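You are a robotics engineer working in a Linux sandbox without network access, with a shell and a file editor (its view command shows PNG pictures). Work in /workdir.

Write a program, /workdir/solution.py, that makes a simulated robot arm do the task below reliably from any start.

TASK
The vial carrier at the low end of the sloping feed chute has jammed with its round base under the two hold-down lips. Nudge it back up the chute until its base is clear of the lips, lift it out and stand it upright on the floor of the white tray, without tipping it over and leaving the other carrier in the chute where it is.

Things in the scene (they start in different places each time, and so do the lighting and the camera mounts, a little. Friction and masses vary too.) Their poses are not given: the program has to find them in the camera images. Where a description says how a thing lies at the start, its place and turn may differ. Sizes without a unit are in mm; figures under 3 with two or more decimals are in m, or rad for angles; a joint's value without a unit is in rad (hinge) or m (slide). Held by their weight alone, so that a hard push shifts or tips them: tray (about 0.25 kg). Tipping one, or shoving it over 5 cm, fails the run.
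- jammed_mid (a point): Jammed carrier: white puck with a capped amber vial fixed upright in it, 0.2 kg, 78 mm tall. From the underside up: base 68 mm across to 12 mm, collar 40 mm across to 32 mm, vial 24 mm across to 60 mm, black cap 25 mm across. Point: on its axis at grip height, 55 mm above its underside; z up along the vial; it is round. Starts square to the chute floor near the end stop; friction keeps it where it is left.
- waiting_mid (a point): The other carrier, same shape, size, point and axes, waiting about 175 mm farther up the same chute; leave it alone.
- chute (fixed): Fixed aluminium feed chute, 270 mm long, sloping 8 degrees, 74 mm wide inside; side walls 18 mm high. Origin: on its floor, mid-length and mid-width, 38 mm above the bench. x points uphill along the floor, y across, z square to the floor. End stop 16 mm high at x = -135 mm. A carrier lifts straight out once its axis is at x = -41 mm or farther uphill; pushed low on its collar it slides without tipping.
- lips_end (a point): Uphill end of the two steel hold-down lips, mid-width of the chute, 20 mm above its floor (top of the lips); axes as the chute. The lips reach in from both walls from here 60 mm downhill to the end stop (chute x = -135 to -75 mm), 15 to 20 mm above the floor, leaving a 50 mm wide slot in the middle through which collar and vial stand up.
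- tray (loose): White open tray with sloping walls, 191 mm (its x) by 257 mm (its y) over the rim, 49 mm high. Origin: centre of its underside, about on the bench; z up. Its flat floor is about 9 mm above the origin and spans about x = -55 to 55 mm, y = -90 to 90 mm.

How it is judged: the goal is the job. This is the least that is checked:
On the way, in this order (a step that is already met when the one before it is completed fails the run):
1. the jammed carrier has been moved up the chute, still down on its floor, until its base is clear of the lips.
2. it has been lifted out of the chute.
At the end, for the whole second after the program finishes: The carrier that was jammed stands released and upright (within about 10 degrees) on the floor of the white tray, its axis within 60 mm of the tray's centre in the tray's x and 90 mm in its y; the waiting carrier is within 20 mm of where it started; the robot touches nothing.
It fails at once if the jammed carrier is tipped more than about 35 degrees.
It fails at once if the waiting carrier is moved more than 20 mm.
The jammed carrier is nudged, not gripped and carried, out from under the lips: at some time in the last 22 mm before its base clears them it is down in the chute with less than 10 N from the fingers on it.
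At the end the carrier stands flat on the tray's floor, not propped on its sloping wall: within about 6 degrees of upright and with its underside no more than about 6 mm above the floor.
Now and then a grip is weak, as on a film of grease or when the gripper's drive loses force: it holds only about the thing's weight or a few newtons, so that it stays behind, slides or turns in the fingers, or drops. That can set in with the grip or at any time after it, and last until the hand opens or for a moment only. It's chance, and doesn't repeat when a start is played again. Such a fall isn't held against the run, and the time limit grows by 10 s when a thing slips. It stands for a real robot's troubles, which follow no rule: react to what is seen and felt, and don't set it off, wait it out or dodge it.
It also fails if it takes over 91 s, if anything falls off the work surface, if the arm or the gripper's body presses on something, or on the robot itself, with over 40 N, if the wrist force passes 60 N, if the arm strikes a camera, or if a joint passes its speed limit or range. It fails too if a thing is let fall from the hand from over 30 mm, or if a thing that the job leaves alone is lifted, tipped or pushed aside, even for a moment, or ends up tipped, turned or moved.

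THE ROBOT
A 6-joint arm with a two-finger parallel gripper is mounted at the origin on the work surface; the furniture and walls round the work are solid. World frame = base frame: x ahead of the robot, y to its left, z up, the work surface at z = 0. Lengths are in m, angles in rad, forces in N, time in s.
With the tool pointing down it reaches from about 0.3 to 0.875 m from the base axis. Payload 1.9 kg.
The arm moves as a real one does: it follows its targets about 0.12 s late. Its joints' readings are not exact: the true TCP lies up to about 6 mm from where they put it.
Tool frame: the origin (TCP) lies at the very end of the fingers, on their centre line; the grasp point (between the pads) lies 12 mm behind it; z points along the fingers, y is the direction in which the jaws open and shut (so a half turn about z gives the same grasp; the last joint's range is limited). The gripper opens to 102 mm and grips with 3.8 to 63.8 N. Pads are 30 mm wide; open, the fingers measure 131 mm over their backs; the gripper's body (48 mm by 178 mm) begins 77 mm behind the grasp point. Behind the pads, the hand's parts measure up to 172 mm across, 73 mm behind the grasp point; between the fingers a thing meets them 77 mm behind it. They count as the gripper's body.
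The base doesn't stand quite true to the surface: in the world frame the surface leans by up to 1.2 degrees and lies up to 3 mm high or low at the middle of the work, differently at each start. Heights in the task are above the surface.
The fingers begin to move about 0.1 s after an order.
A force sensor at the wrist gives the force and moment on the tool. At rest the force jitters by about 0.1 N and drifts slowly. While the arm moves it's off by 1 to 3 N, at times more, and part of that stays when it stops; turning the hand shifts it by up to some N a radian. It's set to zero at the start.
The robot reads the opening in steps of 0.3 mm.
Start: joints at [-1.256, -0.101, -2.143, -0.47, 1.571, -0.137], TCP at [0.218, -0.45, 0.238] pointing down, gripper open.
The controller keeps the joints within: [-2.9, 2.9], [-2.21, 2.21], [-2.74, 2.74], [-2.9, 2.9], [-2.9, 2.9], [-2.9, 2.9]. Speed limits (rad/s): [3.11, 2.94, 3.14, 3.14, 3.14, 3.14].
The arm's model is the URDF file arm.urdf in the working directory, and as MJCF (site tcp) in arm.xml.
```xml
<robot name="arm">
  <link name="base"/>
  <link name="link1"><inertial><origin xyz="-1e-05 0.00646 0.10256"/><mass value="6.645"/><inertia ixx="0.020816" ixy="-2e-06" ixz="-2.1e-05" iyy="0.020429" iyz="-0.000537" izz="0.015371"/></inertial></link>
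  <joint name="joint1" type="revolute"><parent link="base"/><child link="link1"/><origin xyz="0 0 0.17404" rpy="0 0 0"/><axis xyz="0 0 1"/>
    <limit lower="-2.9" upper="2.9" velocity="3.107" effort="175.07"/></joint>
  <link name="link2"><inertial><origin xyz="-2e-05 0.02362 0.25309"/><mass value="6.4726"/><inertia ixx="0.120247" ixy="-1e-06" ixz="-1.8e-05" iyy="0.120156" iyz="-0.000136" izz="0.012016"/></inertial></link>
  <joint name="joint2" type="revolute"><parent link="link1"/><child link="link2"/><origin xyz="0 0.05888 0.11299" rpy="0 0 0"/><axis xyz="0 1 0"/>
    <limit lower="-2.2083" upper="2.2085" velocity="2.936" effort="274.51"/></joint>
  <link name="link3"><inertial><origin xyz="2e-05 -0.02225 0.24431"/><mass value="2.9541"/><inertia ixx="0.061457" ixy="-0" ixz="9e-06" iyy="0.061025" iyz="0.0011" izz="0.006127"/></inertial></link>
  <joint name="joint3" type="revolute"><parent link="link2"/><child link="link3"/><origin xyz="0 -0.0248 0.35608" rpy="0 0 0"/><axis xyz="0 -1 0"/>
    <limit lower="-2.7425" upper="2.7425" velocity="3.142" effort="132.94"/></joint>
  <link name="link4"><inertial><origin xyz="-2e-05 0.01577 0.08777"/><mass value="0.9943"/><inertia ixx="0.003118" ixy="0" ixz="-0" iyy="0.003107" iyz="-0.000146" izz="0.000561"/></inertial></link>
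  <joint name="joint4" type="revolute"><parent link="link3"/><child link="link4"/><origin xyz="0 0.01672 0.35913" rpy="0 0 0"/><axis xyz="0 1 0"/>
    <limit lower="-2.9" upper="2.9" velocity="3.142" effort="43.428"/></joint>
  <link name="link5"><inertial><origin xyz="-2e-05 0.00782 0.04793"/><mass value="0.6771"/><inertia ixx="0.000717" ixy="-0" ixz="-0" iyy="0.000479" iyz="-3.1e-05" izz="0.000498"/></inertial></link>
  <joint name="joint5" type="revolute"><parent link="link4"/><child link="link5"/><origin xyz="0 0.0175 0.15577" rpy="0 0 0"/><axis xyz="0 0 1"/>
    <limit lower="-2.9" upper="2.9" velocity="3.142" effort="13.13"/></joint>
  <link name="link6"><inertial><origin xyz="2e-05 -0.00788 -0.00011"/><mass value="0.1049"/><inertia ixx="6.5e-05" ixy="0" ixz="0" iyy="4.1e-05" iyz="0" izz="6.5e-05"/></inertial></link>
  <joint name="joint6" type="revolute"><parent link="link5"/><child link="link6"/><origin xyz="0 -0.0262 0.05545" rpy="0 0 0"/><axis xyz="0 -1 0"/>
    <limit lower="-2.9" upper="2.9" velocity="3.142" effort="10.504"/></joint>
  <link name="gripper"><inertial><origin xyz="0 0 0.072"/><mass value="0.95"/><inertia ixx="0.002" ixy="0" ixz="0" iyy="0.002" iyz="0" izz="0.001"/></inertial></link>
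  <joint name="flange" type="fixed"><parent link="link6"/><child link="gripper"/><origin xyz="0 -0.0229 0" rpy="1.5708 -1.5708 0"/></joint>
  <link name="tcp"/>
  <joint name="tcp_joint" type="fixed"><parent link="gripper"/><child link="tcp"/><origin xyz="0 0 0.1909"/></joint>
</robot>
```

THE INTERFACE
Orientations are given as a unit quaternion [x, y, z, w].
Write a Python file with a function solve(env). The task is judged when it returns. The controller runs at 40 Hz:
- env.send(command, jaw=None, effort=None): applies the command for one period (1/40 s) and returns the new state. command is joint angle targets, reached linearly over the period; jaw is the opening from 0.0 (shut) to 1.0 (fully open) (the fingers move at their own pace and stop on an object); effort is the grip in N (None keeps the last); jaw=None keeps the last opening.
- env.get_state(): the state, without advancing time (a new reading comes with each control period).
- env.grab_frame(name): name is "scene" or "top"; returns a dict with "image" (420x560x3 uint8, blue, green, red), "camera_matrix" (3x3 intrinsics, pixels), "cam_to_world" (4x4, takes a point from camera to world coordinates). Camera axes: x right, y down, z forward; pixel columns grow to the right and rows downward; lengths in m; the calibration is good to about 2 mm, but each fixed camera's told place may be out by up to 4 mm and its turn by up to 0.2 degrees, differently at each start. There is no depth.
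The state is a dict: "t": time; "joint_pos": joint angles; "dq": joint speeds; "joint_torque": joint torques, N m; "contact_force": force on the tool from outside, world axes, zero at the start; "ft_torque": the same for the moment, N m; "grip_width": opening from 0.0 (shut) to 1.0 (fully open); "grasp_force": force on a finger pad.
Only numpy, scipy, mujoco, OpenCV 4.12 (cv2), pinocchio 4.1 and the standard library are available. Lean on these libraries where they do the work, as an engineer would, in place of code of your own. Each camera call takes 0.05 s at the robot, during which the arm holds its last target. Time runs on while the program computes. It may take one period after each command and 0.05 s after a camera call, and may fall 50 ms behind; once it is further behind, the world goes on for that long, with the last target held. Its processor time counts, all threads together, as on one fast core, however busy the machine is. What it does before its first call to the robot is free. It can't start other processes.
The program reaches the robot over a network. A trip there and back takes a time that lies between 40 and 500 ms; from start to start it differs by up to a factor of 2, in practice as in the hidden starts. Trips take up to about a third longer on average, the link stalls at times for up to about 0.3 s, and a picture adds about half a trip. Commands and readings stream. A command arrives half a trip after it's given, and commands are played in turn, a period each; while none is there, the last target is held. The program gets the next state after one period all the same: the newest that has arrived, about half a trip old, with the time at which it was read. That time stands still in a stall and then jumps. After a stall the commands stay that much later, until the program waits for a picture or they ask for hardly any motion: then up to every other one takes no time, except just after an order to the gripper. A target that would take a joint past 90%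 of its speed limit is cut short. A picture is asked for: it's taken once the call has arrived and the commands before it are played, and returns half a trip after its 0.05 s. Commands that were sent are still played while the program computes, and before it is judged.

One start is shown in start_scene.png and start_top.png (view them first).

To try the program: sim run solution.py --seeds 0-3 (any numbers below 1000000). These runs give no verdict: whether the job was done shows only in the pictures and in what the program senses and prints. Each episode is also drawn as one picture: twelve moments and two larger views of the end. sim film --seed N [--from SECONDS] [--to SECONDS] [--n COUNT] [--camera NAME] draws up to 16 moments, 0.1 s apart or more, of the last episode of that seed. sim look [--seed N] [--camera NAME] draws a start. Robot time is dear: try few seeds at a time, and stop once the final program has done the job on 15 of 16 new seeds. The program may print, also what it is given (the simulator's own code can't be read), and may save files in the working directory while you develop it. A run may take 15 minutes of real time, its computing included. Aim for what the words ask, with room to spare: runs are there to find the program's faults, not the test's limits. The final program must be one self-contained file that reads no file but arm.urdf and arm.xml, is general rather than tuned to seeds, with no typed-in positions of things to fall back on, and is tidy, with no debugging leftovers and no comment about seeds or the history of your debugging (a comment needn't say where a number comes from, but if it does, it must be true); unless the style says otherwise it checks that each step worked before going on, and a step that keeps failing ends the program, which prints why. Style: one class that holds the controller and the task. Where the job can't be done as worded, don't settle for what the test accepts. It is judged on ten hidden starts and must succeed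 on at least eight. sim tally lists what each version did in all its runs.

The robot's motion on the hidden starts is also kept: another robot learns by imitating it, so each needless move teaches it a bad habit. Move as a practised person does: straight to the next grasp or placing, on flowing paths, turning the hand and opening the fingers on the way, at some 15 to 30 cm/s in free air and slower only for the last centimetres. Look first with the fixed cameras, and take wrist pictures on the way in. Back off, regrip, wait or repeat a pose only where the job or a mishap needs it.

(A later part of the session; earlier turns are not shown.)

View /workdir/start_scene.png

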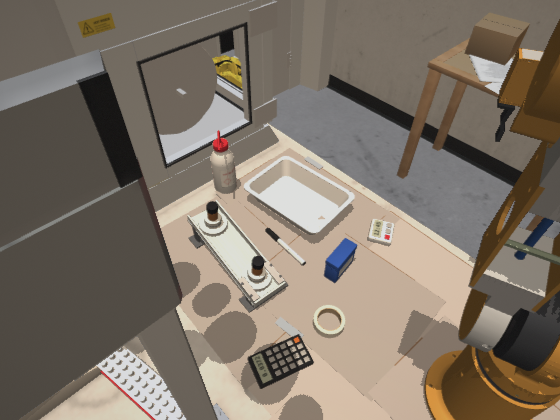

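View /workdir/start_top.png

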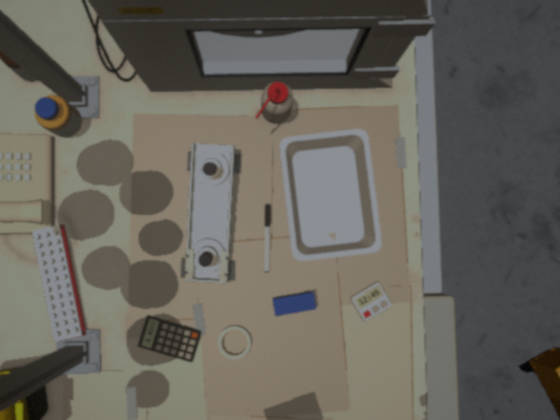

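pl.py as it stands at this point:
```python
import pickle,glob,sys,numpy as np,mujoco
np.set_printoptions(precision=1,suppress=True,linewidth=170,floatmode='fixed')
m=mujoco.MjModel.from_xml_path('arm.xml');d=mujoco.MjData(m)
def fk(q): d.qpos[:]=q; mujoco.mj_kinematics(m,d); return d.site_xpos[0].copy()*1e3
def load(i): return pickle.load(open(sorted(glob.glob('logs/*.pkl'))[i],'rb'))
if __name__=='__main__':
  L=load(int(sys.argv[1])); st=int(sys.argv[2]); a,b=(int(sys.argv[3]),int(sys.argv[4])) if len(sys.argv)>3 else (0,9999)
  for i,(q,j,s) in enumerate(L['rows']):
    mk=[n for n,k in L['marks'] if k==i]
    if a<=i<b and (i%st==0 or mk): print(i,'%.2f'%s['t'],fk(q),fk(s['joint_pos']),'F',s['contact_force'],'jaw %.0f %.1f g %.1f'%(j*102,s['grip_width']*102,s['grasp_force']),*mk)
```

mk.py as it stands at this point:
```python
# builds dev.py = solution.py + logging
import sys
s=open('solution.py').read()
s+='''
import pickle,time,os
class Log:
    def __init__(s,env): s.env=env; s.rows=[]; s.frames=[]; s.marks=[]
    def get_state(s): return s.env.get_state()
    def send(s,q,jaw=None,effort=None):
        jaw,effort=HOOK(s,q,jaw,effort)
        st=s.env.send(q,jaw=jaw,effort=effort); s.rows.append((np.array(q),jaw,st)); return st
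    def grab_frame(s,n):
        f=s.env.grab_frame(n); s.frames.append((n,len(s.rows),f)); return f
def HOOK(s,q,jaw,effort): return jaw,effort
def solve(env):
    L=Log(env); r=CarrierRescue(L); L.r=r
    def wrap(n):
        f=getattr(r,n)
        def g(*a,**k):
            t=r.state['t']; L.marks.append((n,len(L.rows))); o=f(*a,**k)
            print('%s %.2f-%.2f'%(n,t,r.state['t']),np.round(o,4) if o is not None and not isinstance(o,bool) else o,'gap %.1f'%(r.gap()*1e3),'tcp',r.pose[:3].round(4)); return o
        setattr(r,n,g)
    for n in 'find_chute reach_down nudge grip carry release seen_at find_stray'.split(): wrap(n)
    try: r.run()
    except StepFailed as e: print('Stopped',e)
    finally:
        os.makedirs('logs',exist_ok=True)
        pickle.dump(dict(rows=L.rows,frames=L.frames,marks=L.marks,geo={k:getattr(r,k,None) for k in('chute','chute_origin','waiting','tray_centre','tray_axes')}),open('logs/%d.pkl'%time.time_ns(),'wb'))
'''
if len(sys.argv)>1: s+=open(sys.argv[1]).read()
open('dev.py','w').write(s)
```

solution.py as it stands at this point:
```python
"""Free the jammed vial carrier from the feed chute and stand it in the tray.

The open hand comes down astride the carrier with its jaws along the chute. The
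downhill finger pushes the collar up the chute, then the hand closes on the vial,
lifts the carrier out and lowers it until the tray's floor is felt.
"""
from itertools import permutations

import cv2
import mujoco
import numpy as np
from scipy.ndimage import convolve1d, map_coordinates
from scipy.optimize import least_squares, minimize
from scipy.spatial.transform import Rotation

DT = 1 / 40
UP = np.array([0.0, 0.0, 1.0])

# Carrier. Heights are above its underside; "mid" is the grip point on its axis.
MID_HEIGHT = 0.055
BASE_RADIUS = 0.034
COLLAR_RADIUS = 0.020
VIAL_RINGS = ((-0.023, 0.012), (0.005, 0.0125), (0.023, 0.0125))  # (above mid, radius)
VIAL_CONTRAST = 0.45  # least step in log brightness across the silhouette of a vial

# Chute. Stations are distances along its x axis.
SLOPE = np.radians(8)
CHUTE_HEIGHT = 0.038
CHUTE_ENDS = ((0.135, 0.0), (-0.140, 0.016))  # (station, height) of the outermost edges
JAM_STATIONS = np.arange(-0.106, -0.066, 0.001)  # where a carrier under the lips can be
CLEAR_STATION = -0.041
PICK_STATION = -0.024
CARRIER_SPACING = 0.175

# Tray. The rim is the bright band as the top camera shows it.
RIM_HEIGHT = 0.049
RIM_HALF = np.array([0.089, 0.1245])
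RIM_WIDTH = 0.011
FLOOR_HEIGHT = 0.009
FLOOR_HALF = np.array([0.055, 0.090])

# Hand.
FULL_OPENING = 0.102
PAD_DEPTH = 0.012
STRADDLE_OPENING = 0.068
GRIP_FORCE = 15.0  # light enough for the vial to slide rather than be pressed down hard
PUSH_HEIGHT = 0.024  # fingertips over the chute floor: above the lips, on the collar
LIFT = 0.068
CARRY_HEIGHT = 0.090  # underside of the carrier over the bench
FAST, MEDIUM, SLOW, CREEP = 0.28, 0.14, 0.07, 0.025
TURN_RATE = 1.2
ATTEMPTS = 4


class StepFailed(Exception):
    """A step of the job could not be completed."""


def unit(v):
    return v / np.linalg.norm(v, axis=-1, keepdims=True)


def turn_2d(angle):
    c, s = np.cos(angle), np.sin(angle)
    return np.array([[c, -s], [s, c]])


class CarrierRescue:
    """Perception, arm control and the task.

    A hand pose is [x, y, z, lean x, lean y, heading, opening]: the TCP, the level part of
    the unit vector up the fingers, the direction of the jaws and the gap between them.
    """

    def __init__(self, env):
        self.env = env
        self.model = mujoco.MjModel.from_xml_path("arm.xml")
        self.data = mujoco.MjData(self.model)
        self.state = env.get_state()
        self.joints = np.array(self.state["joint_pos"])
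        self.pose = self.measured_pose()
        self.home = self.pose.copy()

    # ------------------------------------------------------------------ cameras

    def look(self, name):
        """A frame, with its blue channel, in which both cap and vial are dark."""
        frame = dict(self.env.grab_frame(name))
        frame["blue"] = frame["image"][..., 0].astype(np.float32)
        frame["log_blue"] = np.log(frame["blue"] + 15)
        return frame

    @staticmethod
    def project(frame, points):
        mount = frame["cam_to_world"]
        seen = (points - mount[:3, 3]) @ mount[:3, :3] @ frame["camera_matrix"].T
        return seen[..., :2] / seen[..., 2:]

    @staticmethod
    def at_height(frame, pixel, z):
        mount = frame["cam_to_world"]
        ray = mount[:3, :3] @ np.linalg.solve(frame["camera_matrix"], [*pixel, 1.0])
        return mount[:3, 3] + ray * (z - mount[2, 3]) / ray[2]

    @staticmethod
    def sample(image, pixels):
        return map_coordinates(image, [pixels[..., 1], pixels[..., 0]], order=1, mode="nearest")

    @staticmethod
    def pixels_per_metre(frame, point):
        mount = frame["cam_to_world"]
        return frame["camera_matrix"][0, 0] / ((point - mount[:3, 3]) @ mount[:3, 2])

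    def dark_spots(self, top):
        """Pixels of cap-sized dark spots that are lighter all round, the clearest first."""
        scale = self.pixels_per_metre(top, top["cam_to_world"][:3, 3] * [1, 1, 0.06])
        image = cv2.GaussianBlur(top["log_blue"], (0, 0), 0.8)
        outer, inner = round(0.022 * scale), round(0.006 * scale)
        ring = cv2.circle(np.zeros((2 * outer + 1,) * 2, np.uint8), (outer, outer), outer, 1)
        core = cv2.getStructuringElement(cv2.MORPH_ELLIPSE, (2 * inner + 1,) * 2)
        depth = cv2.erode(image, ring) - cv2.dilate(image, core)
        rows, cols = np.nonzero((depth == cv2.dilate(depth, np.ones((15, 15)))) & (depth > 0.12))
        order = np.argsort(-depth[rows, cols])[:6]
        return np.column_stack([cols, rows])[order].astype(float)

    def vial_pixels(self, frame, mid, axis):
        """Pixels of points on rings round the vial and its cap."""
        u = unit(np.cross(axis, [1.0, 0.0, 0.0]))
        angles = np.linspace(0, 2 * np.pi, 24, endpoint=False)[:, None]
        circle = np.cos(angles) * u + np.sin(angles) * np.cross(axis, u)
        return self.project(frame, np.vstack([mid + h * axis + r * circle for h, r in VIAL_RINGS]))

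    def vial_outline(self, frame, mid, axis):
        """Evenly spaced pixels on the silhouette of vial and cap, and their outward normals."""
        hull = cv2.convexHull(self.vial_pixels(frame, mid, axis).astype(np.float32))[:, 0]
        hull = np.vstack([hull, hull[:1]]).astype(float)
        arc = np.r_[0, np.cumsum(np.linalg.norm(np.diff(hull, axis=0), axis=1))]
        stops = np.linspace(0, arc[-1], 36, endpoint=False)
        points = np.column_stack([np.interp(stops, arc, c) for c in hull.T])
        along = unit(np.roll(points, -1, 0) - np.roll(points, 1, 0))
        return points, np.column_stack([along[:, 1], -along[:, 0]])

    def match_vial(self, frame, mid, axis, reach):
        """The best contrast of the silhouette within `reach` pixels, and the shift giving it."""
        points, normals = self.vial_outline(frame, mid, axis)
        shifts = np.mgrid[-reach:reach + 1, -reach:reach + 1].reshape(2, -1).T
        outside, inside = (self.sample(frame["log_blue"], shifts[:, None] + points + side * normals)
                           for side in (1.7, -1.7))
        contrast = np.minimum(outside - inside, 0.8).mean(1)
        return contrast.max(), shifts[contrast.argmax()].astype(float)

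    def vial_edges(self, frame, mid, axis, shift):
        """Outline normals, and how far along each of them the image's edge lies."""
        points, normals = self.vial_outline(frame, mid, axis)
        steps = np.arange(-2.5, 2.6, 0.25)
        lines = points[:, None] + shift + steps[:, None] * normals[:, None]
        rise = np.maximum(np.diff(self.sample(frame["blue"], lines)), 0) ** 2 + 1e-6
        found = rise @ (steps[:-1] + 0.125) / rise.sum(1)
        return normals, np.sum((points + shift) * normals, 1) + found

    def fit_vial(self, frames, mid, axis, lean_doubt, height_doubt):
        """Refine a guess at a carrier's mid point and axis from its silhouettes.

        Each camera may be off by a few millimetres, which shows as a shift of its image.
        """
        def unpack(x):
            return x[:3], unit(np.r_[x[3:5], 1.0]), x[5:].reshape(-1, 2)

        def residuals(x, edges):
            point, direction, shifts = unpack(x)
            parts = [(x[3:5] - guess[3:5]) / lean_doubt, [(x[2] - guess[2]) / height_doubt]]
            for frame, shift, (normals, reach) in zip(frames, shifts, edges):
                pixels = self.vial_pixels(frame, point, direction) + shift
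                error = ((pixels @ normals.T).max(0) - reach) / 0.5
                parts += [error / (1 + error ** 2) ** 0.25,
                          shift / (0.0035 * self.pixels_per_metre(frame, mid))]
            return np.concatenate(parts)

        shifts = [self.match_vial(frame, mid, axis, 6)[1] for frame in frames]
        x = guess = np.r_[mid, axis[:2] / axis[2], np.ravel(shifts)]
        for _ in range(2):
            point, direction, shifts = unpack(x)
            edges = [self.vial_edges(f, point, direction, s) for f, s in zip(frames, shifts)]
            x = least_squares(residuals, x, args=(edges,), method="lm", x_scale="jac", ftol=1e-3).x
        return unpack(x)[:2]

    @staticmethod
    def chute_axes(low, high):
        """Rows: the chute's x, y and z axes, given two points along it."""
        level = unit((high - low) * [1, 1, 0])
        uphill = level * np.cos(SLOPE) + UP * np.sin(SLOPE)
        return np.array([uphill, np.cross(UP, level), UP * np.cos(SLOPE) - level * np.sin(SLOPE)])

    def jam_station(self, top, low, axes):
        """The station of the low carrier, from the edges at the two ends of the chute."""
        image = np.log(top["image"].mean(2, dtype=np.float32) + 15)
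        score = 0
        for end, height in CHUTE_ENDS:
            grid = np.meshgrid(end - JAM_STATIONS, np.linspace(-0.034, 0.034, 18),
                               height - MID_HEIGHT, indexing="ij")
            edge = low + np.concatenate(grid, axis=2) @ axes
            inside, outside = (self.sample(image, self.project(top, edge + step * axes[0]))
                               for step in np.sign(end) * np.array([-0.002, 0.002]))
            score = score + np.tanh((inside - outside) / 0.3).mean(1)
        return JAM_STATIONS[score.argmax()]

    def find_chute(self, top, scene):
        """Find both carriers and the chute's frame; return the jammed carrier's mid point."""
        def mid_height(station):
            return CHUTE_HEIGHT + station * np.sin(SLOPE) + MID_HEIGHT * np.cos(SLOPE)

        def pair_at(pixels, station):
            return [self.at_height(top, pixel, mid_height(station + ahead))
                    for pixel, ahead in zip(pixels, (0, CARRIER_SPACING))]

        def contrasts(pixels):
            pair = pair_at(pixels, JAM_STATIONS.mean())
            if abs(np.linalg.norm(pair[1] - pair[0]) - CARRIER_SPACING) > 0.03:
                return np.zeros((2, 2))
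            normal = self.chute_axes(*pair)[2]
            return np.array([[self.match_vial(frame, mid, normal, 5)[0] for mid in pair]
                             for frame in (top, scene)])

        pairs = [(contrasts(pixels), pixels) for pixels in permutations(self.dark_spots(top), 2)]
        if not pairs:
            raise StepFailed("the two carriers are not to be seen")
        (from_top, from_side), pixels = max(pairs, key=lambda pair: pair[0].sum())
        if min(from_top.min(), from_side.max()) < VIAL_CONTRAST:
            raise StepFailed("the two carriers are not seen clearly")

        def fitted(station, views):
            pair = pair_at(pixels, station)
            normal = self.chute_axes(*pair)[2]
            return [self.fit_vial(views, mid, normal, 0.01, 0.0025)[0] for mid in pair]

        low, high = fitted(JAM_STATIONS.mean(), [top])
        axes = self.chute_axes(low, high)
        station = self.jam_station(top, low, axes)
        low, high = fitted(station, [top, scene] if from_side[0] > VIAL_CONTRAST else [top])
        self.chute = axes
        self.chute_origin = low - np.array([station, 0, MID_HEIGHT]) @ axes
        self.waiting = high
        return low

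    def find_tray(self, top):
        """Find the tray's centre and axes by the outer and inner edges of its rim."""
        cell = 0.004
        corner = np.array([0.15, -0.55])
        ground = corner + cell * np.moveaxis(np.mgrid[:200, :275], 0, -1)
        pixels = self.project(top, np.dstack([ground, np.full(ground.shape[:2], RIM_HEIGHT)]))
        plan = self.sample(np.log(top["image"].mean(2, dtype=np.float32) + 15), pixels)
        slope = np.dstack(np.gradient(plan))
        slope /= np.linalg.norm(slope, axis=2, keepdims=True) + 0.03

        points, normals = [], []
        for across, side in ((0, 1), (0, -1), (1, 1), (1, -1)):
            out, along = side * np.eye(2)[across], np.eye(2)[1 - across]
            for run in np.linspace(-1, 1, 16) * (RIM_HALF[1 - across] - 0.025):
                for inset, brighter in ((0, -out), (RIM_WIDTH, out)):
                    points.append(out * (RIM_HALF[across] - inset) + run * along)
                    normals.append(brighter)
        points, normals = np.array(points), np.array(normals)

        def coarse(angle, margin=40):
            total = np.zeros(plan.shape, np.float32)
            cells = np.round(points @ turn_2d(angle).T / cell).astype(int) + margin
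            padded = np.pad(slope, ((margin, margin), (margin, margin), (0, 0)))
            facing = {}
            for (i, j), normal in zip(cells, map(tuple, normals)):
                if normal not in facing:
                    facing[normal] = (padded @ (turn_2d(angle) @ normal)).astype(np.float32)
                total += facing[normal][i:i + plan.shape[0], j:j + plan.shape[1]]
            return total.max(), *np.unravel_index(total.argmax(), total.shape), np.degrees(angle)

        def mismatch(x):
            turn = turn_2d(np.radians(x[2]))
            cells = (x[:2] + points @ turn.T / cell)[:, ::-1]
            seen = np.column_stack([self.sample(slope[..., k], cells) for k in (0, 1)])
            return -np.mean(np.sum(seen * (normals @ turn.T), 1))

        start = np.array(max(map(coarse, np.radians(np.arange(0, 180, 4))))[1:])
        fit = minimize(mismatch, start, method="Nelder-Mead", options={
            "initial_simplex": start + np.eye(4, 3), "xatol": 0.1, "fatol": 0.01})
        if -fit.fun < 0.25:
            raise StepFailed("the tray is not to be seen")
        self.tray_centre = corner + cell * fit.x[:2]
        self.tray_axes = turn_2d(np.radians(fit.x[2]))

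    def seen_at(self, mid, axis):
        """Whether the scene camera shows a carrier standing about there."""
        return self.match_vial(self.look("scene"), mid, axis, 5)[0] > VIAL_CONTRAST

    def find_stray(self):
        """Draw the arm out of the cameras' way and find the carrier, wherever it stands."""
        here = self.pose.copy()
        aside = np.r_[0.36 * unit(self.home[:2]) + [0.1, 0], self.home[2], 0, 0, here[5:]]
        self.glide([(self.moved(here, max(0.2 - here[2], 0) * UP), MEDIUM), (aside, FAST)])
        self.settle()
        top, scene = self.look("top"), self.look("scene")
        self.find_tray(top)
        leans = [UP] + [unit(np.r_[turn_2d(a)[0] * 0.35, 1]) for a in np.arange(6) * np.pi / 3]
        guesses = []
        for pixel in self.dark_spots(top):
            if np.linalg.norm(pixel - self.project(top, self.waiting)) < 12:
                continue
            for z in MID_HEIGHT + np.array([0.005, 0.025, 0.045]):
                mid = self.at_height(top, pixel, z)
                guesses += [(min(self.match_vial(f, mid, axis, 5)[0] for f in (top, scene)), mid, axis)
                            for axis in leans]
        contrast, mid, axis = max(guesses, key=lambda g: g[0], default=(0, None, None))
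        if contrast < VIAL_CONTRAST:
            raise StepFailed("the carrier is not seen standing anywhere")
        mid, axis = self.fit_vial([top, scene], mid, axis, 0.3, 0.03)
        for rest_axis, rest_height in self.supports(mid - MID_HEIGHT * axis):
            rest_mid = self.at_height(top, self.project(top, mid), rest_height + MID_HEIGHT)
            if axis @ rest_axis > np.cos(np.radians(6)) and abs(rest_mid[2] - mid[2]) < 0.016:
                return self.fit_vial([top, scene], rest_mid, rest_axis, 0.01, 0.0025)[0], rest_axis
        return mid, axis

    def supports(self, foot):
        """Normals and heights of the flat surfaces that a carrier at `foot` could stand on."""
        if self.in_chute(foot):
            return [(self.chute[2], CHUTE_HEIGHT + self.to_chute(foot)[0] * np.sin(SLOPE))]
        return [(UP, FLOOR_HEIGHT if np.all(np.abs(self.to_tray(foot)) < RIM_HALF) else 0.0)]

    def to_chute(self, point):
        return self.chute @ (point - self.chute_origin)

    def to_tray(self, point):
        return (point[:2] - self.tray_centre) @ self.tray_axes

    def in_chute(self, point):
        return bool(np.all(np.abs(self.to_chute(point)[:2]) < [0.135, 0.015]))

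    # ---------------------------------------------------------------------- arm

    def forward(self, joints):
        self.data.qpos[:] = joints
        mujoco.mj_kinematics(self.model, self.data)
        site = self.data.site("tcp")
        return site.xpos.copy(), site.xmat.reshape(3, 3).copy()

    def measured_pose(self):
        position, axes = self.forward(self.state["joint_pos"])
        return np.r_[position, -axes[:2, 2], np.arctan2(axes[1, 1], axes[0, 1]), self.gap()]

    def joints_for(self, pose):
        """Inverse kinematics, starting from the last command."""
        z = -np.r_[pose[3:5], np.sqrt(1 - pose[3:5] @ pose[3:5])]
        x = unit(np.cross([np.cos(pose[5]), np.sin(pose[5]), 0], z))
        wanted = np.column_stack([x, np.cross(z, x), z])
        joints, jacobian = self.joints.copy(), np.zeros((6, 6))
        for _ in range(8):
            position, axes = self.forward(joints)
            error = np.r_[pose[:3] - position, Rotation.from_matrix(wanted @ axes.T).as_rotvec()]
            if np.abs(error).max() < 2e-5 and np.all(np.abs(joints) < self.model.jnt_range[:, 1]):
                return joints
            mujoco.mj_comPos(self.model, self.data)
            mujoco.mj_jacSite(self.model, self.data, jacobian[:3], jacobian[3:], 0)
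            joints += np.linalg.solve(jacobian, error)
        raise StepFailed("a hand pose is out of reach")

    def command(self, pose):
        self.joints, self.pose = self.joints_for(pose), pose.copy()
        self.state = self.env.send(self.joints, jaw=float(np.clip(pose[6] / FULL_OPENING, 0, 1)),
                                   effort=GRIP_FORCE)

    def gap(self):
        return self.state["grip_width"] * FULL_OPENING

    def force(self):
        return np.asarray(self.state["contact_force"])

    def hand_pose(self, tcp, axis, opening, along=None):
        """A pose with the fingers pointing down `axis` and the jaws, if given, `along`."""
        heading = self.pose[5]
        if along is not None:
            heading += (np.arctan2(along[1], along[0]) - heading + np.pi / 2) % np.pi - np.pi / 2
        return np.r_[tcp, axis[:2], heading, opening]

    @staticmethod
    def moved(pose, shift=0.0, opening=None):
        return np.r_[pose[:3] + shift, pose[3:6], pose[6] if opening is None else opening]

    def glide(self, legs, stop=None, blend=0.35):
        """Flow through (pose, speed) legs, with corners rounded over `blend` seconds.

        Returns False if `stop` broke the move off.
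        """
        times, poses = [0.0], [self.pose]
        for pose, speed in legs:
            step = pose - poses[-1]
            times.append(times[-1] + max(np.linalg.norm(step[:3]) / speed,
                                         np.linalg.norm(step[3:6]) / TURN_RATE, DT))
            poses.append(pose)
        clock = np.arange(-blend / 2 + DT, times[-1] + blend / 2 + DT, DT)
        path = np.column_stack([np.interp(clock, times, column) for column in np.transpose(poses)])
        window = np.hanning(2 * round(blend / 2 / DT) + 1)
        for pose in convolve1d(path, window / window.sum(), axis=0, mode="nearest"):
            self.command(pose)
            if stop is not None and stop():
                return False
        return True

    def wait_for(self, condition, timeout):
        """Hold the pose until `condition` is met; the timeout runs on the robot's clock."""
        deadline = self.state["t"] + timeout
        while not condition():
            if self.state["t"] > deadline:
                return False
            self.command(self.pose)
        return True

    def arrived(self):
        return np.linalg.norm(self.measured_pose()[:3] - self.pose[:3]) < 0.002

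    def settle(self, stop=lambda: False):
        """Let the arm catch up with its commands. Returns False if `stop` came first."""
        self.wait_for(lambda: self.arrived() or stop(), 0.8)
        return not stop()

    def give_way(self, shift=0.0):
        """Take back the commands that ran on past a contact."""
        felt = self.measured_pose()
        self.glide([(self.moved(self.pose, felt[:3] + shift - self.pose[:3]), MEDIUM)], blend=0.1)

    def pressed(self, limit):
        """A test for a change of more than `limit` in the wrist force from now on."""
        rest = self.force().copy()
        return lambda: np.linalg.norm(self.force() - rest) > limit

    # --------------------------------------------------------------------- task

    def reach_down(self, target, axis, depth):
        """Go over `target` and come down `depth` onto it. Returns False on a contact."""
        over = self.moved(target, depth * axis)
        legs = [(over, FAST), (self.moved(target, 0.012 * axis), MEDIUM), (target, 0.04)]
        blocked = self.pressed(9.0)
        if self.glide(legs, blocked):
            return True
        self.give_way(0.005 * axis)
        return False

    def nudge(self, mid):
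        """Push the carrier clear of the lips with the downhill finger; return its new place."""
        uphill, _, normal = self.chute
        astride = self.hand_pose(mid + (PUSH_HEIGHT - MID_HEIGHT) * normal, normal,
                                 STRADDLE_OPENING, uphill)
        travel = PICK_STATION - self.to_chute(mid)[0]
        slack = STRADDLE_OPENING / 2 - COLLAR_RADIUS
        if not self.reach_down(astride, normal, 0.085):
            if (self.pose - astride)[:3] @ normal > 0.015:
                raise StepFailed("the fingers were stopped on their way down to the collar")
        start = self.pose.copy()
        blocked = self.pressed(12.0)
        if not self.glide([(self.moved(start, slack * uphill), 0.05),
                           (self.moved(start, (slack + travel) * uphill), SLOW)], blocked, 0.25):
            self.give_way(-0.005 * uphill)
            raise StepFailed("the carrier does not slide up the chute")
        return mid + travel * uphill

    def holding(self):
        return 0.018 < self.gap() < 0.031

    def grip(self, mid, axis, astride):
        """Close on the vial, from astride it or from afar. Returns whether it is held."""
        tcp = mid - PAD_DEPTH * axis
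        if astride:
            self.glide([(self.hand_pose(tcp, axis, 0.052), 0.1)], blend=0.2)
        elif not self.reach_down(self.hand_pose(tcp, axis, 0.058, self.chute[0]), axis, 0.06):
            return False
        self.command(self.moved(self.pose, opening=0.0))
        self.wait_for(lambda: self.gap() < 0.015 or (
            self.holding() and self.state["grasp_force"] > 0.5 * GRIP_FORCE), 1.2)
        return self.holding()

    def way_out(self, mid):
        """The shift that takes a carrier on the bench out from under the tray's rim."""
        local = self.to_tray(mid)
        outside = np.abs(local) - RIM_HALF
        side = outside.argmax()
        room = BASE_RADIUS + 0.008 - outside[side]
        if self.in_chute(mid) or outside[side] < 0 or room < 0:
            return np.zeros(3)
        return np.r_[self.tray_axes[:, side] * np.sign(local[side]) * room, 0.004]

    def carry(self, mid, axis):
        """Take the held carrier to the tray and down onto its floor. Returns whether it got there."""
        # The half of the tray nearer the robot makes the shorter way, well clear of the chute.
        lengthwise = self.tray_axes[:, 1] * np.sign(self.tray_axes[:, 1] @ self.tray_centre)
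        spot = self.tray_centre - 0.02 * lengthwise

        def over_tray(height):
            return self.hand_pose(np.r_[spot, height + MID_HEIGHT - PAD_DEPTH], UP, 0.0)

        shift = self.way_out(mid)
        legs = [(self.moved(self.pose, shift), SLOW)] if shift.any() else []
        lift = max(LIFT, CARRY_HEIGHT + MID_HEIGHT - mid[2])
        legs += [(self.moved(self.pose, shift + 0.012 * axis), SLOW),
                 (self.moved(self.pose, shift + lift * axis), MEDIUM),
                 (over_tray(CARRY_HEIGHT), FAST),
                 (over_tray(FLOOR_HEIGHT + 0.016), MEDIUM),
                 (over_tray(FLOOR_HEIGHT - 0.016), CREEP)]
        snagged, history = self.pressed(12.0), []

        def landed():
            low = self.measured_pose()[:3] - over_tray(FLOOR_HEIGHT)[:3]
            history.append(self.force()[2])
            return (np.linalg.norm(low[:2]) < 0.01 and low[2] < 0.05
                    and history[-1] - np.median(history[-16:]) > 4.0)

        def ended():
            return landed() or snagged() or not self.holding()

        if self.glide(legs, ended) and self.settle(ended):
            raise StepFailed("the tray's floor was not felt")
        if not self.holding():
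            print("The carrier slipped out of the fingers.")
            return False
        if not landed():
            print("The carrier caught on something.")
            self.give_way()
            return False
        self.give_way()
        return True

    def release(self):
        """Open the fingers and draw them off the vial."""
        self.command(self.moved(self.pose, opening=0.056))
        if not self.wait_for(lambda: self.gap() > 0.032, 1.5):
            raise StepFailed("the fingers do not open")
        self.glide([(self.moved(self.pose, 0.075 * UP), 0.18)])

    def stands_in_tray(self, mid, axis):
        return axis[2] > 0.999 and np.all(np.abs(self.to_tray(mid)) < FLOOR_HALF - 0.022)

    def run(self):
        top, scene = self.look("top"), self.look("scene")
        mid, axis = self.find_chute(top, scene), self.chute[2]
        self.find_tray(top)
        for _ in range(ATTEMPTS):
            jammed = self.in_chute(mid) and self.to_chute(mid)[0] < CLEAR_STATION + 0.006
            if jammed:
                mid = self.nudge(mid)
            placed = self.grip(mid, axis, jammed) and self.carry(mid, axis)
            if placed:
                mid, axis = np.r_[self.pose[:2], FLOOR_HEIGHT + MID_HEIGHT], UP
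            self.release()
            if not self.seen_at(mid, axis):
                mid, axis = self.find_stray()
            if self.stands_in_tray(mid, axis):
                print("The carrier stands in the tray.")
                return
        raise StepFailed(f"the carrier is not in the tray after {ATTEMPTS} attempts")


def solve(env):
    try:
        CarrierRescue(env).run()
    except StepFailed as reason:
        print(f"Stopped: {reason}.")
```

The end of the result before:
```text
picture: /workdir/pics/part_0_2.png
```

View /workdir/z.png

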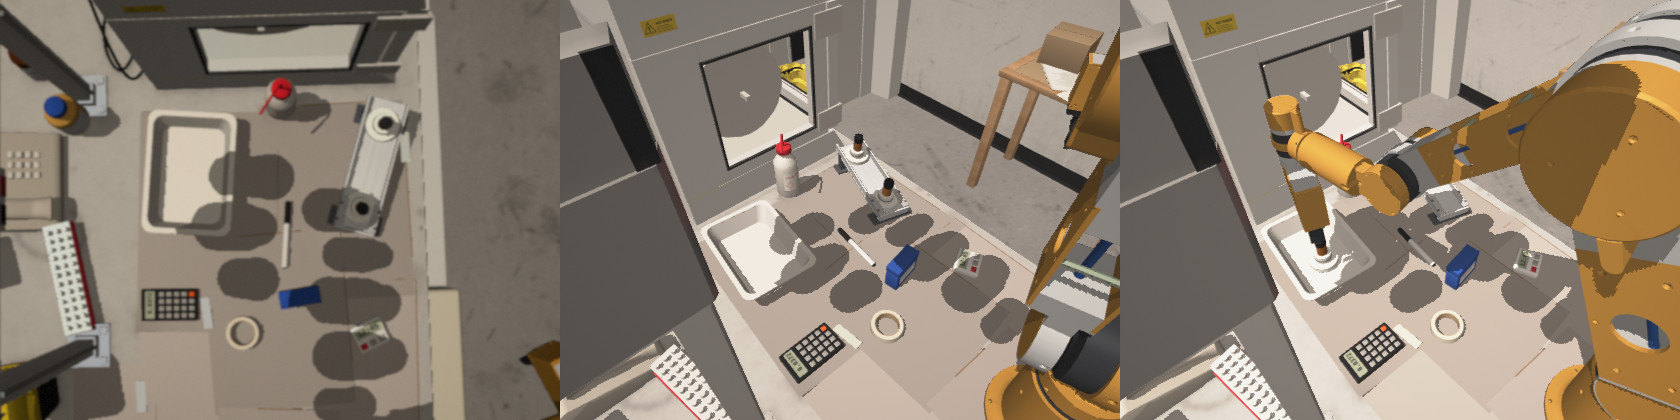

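```bash
cd /workdir; python3 - <<'E'
s=open('solution.py').read()
def rep(a,b):
    global s
    assert s.count(a)==1,a
    s=s.replace(a,b)
rep("GRIP_FORCE = 15.0","GRIP_FORCE = 10.0")
rep("0.28, 0.14, 0.07, 0.025","0.28, 0.15, 0.08, 0.018")
rep("TURN_RATE = 1.2\n","TURN_RATE = 1.2\nJAW_RATE = 0.12\n")
rep("""np.linalg.norm(step[3:6]) / TURN_RATE, DT))""","""np.linalg.norm(step[3:6]) / TURN_RATE,
                                         abs(step[6]) / JAW_RATE, DT))""")
rep("""        felt = self.measured_pose()
        self.glide([(self.moved(self.pose, felt[:3] + shift - self.pose[:3]), MEDIUM)], blend=0.1)
""","""        back = self.measured_pose()[:3] + shift - self.pose[:3]
        steps = int(np.linalg.norm(back) / (MEDIUM * DT)) + 1
        for _ in range(steps):
            self.command(self.moved(self.pose, back / steps))
""")
a=s.index("        start = self.pose.copy()\n        blocked"); b=s.index("    def holding")
s=s[:a]+'''        start, touches = self.pose.copy(), []
        pressed = self.pressed(12.0)

        def blocked():
            if self.state["grasp_force"] > 0.1:
                touches.append((self.measured_pose() - start)[:3] @ uphill)
            return pressed()

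        stroke = slack + travel
        for _ in range(3):
            if not self.glide([(self.moved(start, stroke * uphill), SLOW)], blocked, 0.3):
                self.give_way(-0.005 * uphill)
                raise StepFailed("the carrier does not slide up the chute")
            if not touches:
                raise StepFailed("the finger did not meet the carrier")
            # The carrier has gone as far as the finger has since it first felt it.
            short = travel - (stroke - touches[0])
            if PICK_STATION - short > CLEAR_STATION + 0.006:
                return mid + (stroke - slack) * uphill
            stroke += short
        raise StepFailed("the carrier is not clear of the lips")

'''+s[b:]
rep("for _ in range(3):\n            if not self.glide([(self.moved(start","for _ in range(2):\n            if not self.glide([(self.moved(start")
rep("""            self.glide([(self.hand_pose(tcp, axis, 0.052), 0.1)], blend=0.2)
        elif not self.reach_down(self.hand_pose(tcp, axis, 0.058, self.chute[0]), axis, 0.06):
            return False
        self.command(self.moved(self.pose, opening=0.0))
""","""            legs = [(self.hand_pose(tcp, axis, 0.052), SLOW)]
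        elif self.reach_down(self.hand_pose(tcp, axis, 0.058, self.chute[0]), axis, 0.06):
            legs = []
        else:
            return False
        self.glide(legs + [(self.hand_pose(tcp, axis, 0.020), SLOW)], blend=0.2)
        self.command(self.moved(self.pose, opening=0.0))
""")
rep("""(over_tray(FLOOR_HEIGHT + 0.016), MEDIUM),
                 (over_tray(FLOOR_HEIGHT - 0.016), CREEP)]""","""(over_tray(FLOOR_HEIGHT + 0.013), MEDIUM),
                 (over_tray(FLOOR_HEIGHT - 0.026), CREEP)]""")
rep("""            return (np.linalg.norm(low[:2]) < 0.01 and low[2] < 0.05
                    and history[-1] - np.median(history[-16:]) > 4.0)""","""            rise = history[-1] - np.median(history[-24:])
            return np.linalg.norm(low[:2]) < 0.01 and rise > (3.5 if low[2] < 0.015 else 7.0)""")
rep("0.075 * UP), 0.18)","0.095 * UP), 0.2)")
rep('''        return self.match_vial(self.look("scene"), mid, axis, 5)[0] > VIAL_CONTRAST
''','''        scene = self.look("scene")
        contrast, shift = self.match_vial(scene, mid, axis, 6)
        glass = self.project(scene, mid[None] - 0.02 * axis) + shift
        blue, red = (self.sample(scene["image"][..., k].astype(float), glass)[0] for k in (0, 2))
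        print('seen',contrast,shift,blue,red)
        return contrast > VIAL_CONTRAST and red > 1.5 * blue
''')
open('solution.py','w').write(s)
t=open('mk.py').read().replace("isinstance(o,bool)","isinstance(o,(bool,np.bool_,tuple))"); open('mk.py','w').write(t)
E
python3 mk.py; sim run dev.py --seeds 3-5; cat > fr.py <<'E'
from pl import *
import cv2
n=int(sys.argv[1])
ims=[load(-n+i)['frames'][2][2]['image'] for i in range(n) if len(load(-n+i)['frames'])>2]
while len(ims)%3: ims.append(ims[0]*0)
cv2.imwrite('z.png',np.vstack([np.hstack(ims[i:i+3]) for i in range(0,len(ims),3)]))
E
python3 fr.py 3
```

View /workdir/z.png

```text
seed 3: ran (12.09 s, 0.13 s of it while the program computed)
  peaks (forces smoothed over 0.04 s; joint_speed as a share of its limit): {'wrist_N': 21.61, 'joint_speed': 0.29}
  printed:
    find_chute 0.00-0.00 [0.4614 0.0696 0.0773] gap 102.1 tcp [ 0.2183 -0.4496  0.2383]
    reach_down 0.00-3.66 True gap 67.9 tcp [0.4657 0.0699 0.0466]
    nudge 0.00-5.04 [0.5326 0.0739 0.0873] gap 67.9 tcp [0.5507 0.075  0.0586]
    grip 5.04-5.92 True gap 24.3 tcp [0.5342 0.074  0.0754]
    carry 5.92-9.33 True gap 24.0 tcp [ 0.5739 -0.1989  0.0482]
    release 9.33-10.50 None gap 56.1 tcp [ 0.5739 -0.1989  0.1432]
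    seen 0.79999995 [-1.  1.] 37.07433136769549 93.16107445749424
    seen_at 10.50-10.50 True gap 56.1 tcp [ 0.5739 -0.1989  0.1432]
    The carrier stands in the tray.
seed 4: ran (11.98 s, 0.15 s of it while the program computed)
  peaks (forces smoothed over 0.04 s; joint_speed as a share of its limit): {'wrist_N': 22.77, 'joint_speed': 0.34}
  printed:
    find_chute 0.00-0.00 [ 0.4896 -0.0472  0.08  ] gap 102.1 tcp [ 0.2182 -0.4496  0.2381]
    reach_down 0.00-3.44 True gap 67.9 tcp [ 0.4937 -0.0485  0.0493]
    nudge 0.00-5.19 [ 0.5622 -0.069   0.0907] gap 67.9 tcp [ 0.5796 -0.0742  0.0619]
    grip 5.19-6.17 True gap 23.7 tcp [ 0.5638 -0.0695  0.0788]
    carry 6.17-9.17 True gap 24.0 tcp [0.5885 0.1418 0.0521]
    release 9.17-10.37 None gap 56.1 tcp [0.5885 0.1418 0.1471]
    seen 0.6508486 [0. 1.] 75.70921651058197 125.1273187583532
    seen_at 10.37-10.37 True gap 56.1 tcp [0.5885 0.1418 0.1471]
    The carrier stands in the tray.
seed 5: ran (13.04 s, 0.13 s of it while the program computed)
  peaks (forces smoothed over 0.04 s; joint_speed as a share of its limit): {'wrist_N': 28.8, 'joint_speed': 0.32}
  printed:
    find_chute 0.00-0.00 [0.4919 0.1135 0.0808] gap 102.1 tcp [ 0.2183 -0.4496  0.2381]
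    reach_down 0.00-4.23 True gap 67.9 tcp [0.4962 0.1129 0.0501]
    nudge 0.00-5.39 [0.5467 0.1051 0.0886] gap 67.9 tcp [0.5647 0.1023 0.0599]
    grip 5.39-6.36 True gap 23.7 tcp [0.5484 0.1048 0.0767]
    carry 6.36-10.23 True gap 23.7 tcp [ 0.6102 -0.1584  0.0399]
    release 10.23-11.41 None gap 56.1 tcp [ 0.6102 -0.1584  0.1349]
    seen 0.79999995 [-2.  1.] 38.19436743633139 87.9890892356327
    seen_at 11.41-11.41 True gap 56.1 tcp [ 0.6102 -0.1584  0.1349]
    The carrier stands in the tray.
seed 3 drawn, picture: /workdir/pics/film_16_3.png
seed 4 drawn, picture: /workdir/pics/film_16_4.png
seed 5 drawn, picture: /workdir/pics/film_16_5.png
3 run
```

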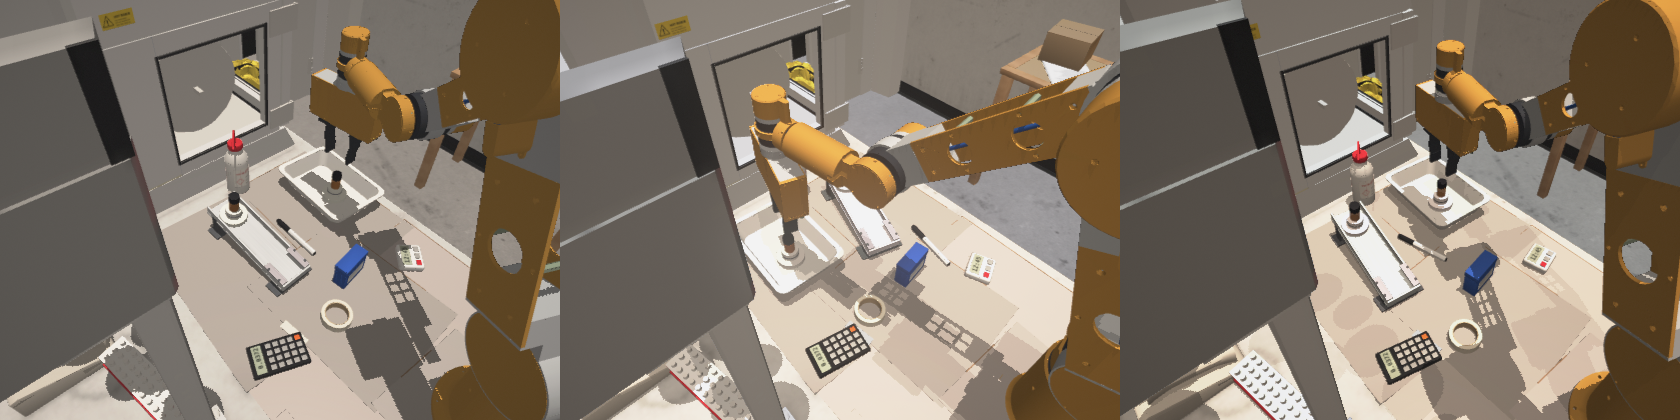

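```bash
cd /workdir; cat > su.py <<'E'
from pl import *
n=int(sys.argv[1])
for i in range(-n,0):
    L=load(i); R=L['rows']; mk=L['marks']; g=L['geo']; C=g['chute']
    P=np.array([fk(r[2]['joint_pos']) for r in R]); F=np.array([r[2]['contact_force'] for r in R]); G=np.array([r[2]['grasp_force'] for r in R]); W=np.array([r[2]['grip_width']*102 for r in R])
    Q=np.array([fk(r[0]) for r in R]); c=(P-g['chute_origin']*1e3)@C.T; cq=(Q-g['chute_origin']*1e3)@C.T
    m_={}
    for k,v in mk: m_.setdefault(k,v)
    k=np.argmax(G>0.1); s=np.argmax((cq[:,2]<24.05)&(abs(cq[:,1])<3)); a,b,e=m_['grip'],m_['carry'],m_.get('release',len(R)-1)
    nf=np.linalg.norm(F,axis=1)
    print(i,'org',g['chute_origin']*1e3,'touch at %.1f y %.1f z %.1f'%(c[k,0]-cq[s,0],c[k,1],c[k,2]),'push %.2f'%np.median(G[k:a]),'Fmax appr %.1f grip %.1f carry %.1f land %.1f'%(nf[:a].max(),nf[a:b+8].max(),nf[b+15:e-8].max(),nf[e-8:e+10].max()),'land z %.1f'%(P[e,2]-52),'W',W[b+5:e].min().round(1),W[b+5:e].max().round(1),'gmin %.1f'%G[b+3:e].min())
E
python3 su.py 4; python3 pl.py -2 3 105 250; python3 pl.py -1 2 330 400
```

```text
-4 org [ 632.0 -192.1   35.0] touch at 17.3 y -0.0 z 24.1 push 0.55 Fmax appr 3.8 grip 14.1 carry 4.3 land 30.4 land z 0.7 W 23.7 24.0 gmin 15.0
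-3 org [563.9  75.8  36.2] touch at 17.7 y -0.8 z 24.4 push 0.60 Fmax appr 2.6 grip 6.9 carry 4.6 land 22.2 land z -3.9 W 24.0 24.3 gmin 9.9
-2 org [579.4 -74.2  37.7] touch at 27.5 y -0.1 z 24.3 push 0.44 Fmax appr 5.0 grip 8.7 carry 6.2 land 25.6 land z -0.4 W 23.7 24.0 gmin 10.0
-1 org [577.8 100.3  37.5] touch at 17.0 y 0.1 z 24.5 push 0.53 Fmax appr 2.6 grip 7.6 carry 4.4 land 30.7 land z -12.2 W 23.7 23.7 gmin 10.0
105 3.17 [493.3 -48.3  52.5] [490.4 -46.4  65.0] F [-0.1  2.5 -0.2] jaw 68 67.9 g 0.0
108 3.24 [493.5 -48.4  50.4] [490.7 -46.6  57.9] F [-0.5  3.2 -1.7] jaw 68 67.9 g 0.0
111 3.31 [493.7 -48.5  49.5] [491.4 -46.9  54.7] F [-0.5  2.7 -0.4] jaw 68 67.9 g 0.0
114 3.38 [493.7 -48.5  49.4] [492.8 -47.4  53.1] F [-0.1  3.3 -0.3] jaw 68 67.9 g 0.0
117 3.47 [493.7 -48.5  49.4] [493.7 -47.9  51.6] F [-0.3  2.7 -0.8] jaw 68 67.9 g 0.0
120 3.54 [494.1 -48.6  49.4] [493.8 -48.1  50.3] F [-0.6  3.1 -0.7] jaw 68 67.9 g 0.0
123 3.62 [496.5 -49.3  49.8] [493.8 -48.3  49.9] F [-0.6  3.0 -0.7] jaw 68 67.9 g 0.0
126 3.69 [501.3 -50.7  50.5] [494.0 -48.4  50.0] F [-0.7  2.9 -0.6] jaw 68 67.9 g 0.0
129 3.76 [507.0 -52.4  51.3] [494.6 -48.6  50.4] F [-1.0  3.4 -0.6] jaw 68 67.9 g 0.0
132 3.84 [512.7 -54.2  52.1] [496.9 -49.3  50.8] F [-1.4  3.1 -0.1] jaw 68 67.9 g 0.0
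135 3.92 [518.3 -55.9  53.0] [501.1 -50.6  51.1] F [-1.6  3.1 -1.0] jaw 68 67.9 g 0.0
138 3.97 [524.0 -57.6  53.8] [504.7 -51.7  51.6] F [-1.0  2.4 -1.0] jaw 68 67.9 g 0.0
141 3.97 [529.7 -59.3  54.6] [504.7 -51.7  51.6] F [-1.0  2.4 -1.0] jaw 68 67.9 g 0.0
144 3.97 [535.4 -61.0  55.5] [504.7 -51.7  51.6] F [-1.0  2.4 -1.0] jaw 68 67.9 g 0.0
147 4.22 [541.1 -62.7  56.3] [520.2 -56.6  53.5] F [-1.2  3.0  0.7] jaw 68 67.9 g 0.5
150 4.29 [546.8 -64.4  57.1] [520.3 -56.6  53.2] F [-1.0  2.8 -1.0] jaw 68 67.9 g 0.0
153 4.37 [552.5 -66.1  58.0] [522.0 -57.0  53.2] F [-3.0  3.7  0.0] jaw 68 67.9 g 0.7
156 4.43 [558.2 -67.8  58.8] [526.6 -58.3  54.1] F [-1.2  2.5 -1.4] jaw 68 67.9 g 0.3
159 4.51 [563.3 -69.3  59.6] [532.7 -60.1  55.1] F [-0.7  3.2 -1.5] jaw 68 67.9 g 0.3
162 4.59 [566.1 -70.2  60.0] [539.2 -62.1  56.0] F [-1.6  3.6 -0.5] jaw 68 67.9 g 0.5
165 4.67 [566.7 -70.4  60.1] [544.8 -63.8  56.8] F [-1.5  3.5 -0.4] jaw 68 67.9 g 0.5
168 4.74 [566.7 -70.4  60.1] [550.4 -65.5  57.6] F [-1.2  3.0 -0.1] jaw 68 67.9 g 0.5
171 4.82 [567.1 -70.5  60.1] [556.1 -67.2  58.5] F [-1.2  2.9  0.1] jaw 68 67.9 g 0.4
174 4.88 [569.5 -71.2  60.5] [560.8 -68.6  59.1] F [-1.0  3.2 -0.8] jaw 68 67.9 g 0.3
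177 4.97 [574.2 -72.6  61.2] [565.0 -69.9  59.8] F [-1.5  3.2 -0.8] jaw 68 67.9 g 0.4
180 5.03 [578.1 -73.8  61.7] [566.4 -70.3  59.9] F [-1.7  3.3 -0.0] jaw 68 67.9 g 0.5
183 5.11 [579.5 -74.2  61.9] [566.6 -70.4  59.9] F [-2.5  3.5  0.5] jaw 68 67.9 g 0.6
186 5.19 [579.6 -74.2  61.9] [567.5 -70.6  60.1] F [-2.0  3.3 -1.4] jaw 68 67.9 g 0.4
187 5.21 [579.6 -74.2  61.9] [568.0 -70.7  60.2] F [-1.6  3.3 -1.8] jaw 68 67.9 g 0.4 grip
189 5.27 [579.3 -74.1  62.2] [570.7 -71.5  60.6] F [-1.3  2.9 -1.3] jaw 68 67.9 g 0.4
192 5.33 [576.8 -73.4  64.9] [574.8 -72.7  61.4] F [-0.9  2.6 -1.2] jaw 65 67.9 g 0.3
195 5.41 [572.9 -72.2  69.1] [578.4 -73.8  61.9] F [-1.4  3.2 -0.0] jaw 61 67.9 g 0.5
198 5.49 [568.8 -71.0  73.4] [579.6 -74.3  61.9] F [-1.6  3.3  0.7] jaw 57 67.9 g 0.6
201 5.57 [565.2 -69.9  77.3] [579.1 -74.1  62.0] F [-0.1  3.1 -0.6] jaw 53 67.7 g 0.0
204 5.64 [563.8 -69.5  78.8] [576.5 -73.5  63.6] F [-0.2  3.5 -0.9] jaw 45 65.9 g 0.0
207 5.71 [563.8 -69.5  78.8] [573.1 -72.7  67.1] F [-0.5  2.8 -0.1] jaw 36 63.0 g 0.0
210 5.79 [563.8 -69.5  78.8] [569.1 -71.7  73.3] F [-0.9  2.8  0.3] jaw 27 58.4 g 0.0
213 5.86 [563.8 -69.5  78.8] [566.5 -71.0  77.9] F [-1.4  2.5 -0.3] jaw 21 54.9 g 0.0
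216 5.92 [563.8 -69.5  78.8] [565.3 -70.5  80.7] F [-1.2  2.5 -0.1] jaw 20 49.4 g 0.0
219 6.00 [563.8 -69.5  78.8] [564.7 -70.1  80.9] F [-0.9  2.7 -0.6] jaw 0 41.3 g 0.0
222 6.09 [563.8 -69.5  78.8] [564.1 -69.8  79.6] F [-0.6  3.0 -0.7] jaw 0 30.6 g 0.0
225 6.17 [563.8 -69.5  78.8] [563.8 -69.6  78.8] F [-2.6  3.4  3.0] jaw 0 23.7 g 10.7
226 6.19 [563.8 -69.5  78.8] [563.8 -69.6  78.8] F [-4.3  2.8  7.0] jaw 0 23.7 g 10.0 carry
228 6.22 [563.7 -69.5  78.9] [563.8 -69.6  78.8] F [-3.8  3.0  7.0] jaw 0 23.7 g 10.0
231 6.31 [563.6 -69.4  80.0] [563.8 -69.6  78.8] F [-3.7  2.6  6.4] jaw 0 23.7 g 10.0
234 6.38 [563.1 -69.3  83.5] [563.8 -69.6  78.8] F [-3.6  2.6  6.5] jaw 0 23.7 g 10.0
237 6.47 [562.3 -69.0  89.8] [563.8 -69.6  78.8] F [-3.8  2.7  6.6] jaw 0 23.7 g 10.0
240 6.53 [561.1 -68.7  98.7] [563.8 -69.6  78.8] F [-3.2  2.5  5.4] jaw 0 23.7 g 10.0
243 6.62 [559.7 -68.2 109.3] [563.0 -69.4  78.8] F [-0.5  3.0 -2.8] jaw 0 23.7 g 10.0
246 6.69 [558.2 -67.8 120.4] [561.4 -69.0  80.7] F [-0.7  2.7 -3.8] jaw 0 23.7 g 10.0
249 6.77 [556.7 -67.0 131.4] [560.6 -68.7  86.9] F [-0.8  3.0 -4.0] jaw 0 23.7 g 10.0
330 9.10 [ 610.0 -158.3   53.9] [ 610.5 -158.5   60.6] F [ 1.5 -0.1 -1.5] jaw 0 23.7 g 10.8
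332 9.16 [ 610.0 -158.3   53.0] [ 610.5 -158.5   59.3] F [ 1.9  0.3 -1.3] jaw 0 23.7 g 10.8
334 9.21 [ 610.0 -158.3   52.1] [ 610.4 -158.5   58.1] F [ 2.0  0.1 -1.7] jaw 0 23.7 g 10.8
336 9.24 [ 610.0 -158.3   51.2] [ 610.4 -158.5   57.3] F [ 1.9  0.0 -1.3] jaw 0 23.7 g 10.8
338 9.31 [ 610.0 -158.3   50.3] [ 610.3 -158.5   55.8] F [ 1.9  0.2 -1.5] jaw 0 23.7 g 10.8
340 9.35 [ 610.0 -158.3   49.4] [ 610.2 -158.5   54.9] F [ 2.4  0.3 -1.4] jaw 0 23.7 g 10.8
342 9.41 [ 610.0 -158.3   48.5] [ 610.1 -158.4   53.7] F [ 1.9  0.0 -2.0] jaw 0 23.7 g 10.8
344 9.46 [ 610.0 -158.3   47.6] [ 610.1 -158.4   52.7] F [ 1.9  0.4 -1.8] jaw 0 23.7 g 10.8
346 9.48 [ 610.0 -158.3   46.7] [ 610.1 -158.4   52.3] F [ 1.7 -0.1 -1.8] jaw 0 23.7 g 10.8
348 9.56 [ 610.0 -158.3   45.8] [ 610.1 -158.4   50.9] F [ 2.1 -0.1 -1.6] jaw 0 23.7 g 10.8
350 9.61 [ 610.0 -158.3   44.9] [ 610.1 -158.4   50.0] F [ 2.0 -0.0 -1.2] jaw 0 23.7 g 10.8
352 9.65 [ 610.0 -158.3   44.0] [ 610.0 -158.4   49.2] F [ 2.4 -0.2 -1.3] jaw 0 23.7 g 10.8
354 9.70 [ 610.0 -158.3   43.1] [ 610.0 -158.4   48.3] F [ 2.2  0.1 -1.2] jaw 0 23.7 g 10.7
356 9.75 [ 610.0 -158.3   42.2] [ 610.1 -158.4   47.4] F [ 2.1 -0.3 -1.5] jaw 0 23.7 g 10.7
358 9.81 [ 610.0 -158.3   41.3] [ 610.2 -158.4   46.5] F [ 2.2 -0.1  0.9] jaw 0 23.7 g 10.1
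360 9.85 [ 610.0 -158.3   40.4] [ 610.3 -158.5   45.9] F [ 2.0 -0.1  1.4] jaw 0 23.7 g 10.0
362 9.89 [ 610.0 -158.3   39.5] [ 610.3 -158.5   45.2] F [1.7 0.3 1.4] jaw 0 23.7 g 10.0
364 9.95 [ 610.0 -158.3   38.6] [ 610.2 -158.4   44.1] F [ 2.0 -0.0  1.0] jaw 0 23.7 g 10.0
366 9.99 [ 610.0 -158.3   37.7] [ 610.2 -158.4   43.3] F [ 2.4 -0.2  1.0] jaw 0 23.7 g 10.0
368 10.06 [ 610.0 -158.3   36.8] [ 610.2 -158.4   42.0] F [ 2.7 -0.4  1.0] jaw 0 23.7 g 10.0
370 10.11 [ 610.0 -158.3   35.9] [ 610.2 -158.4   41.1] F [ 3.1 -0.0  1.1] jaw 0 23.7 g 10.0
372 10.14 [ 610.0 -158.3   35.0] [ 610.2 -158.4   40.4] F [ 3.3 -0.0  0.9] jaw 0 23.7 g 10.0
374 10.21 [ 610.1 -158.3   37.2] [ 610.6 -158.5   39.8] F [-2.6  1.2 15.9] jaw 0 23.7 g 17.1
376 10.25 [ 610.2 -158.4   39.9] [ 611.1 -158.7   39.8] F [-3.0  1.0 16.9] jaw 56 23.7 g 17.7 release
378 10.30 [ 610.2 -158.4   39.9] [ 611.7 -158.9   39.8] F [-4.1  1.5 20.3] jaw 56 23.7 g 19.4
380 10.35 [ 610.2 -158.4   39.9] [ 612.4 -159.2   39.8] F [-5.4  2.1 25.1] jaw 56 23.7 g 21.3
382 10.41 [ 610.2 -158.4   39.9] [ 613.1 -159.5   39.7] F [-6.3  2.1 30.0] jaw 56 23.7 g 23.5
384 10.46 [ 610.2 -158.4   39.9] [ 613.0 -159.4   39.9] F [ 4.1 -0.8 12.5] jaw 56 23.7 g 17.0
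386 10.50 [ 610.2 -158.4   39.9] [ 612.4 -159.2   40.2] F [ 3.7 -0.1  3.7] jaw 56 23.7 g 11.9
388 10.55 [ 610.2 -158.4   39.9] [ 611.4 -158.8   40.1] F [1.9 0.1 0.1] jaw 56 30.4 g 0.0
390 10.60 [ 610.2 -158.4   39.9] [ 610.8 -158.6   39.9] F [ 1.8  0.0 -0.1] jaw 56 42.2 g 0.0
392 10.66 [ 610.2 -158.4   40.1] [ 610.4 -158.4   39.5] F [ 2.0 -0.1 -0.4] jaw 56 52.0 g 0.0
394 10.71 [ 610.2 -158.4   41.5] [ 610.2 -158.4   39.4] F [1.9 0.0 0.1] jaw 56 54.6 g 0.0
396 10.76 [ 610.2 -158.4   45.1] [ 610.1 -158.3   39.3] F [ 2.2 -0.2  0.2] jaw 56 55.5 g 0.0
398 10.80 [ 610.2 -158.4   51.5] [ 610.1 -158.3   39.3] F [ 2.1 -0.2 -0.0] jaw 56 55.8 g 0.0
```

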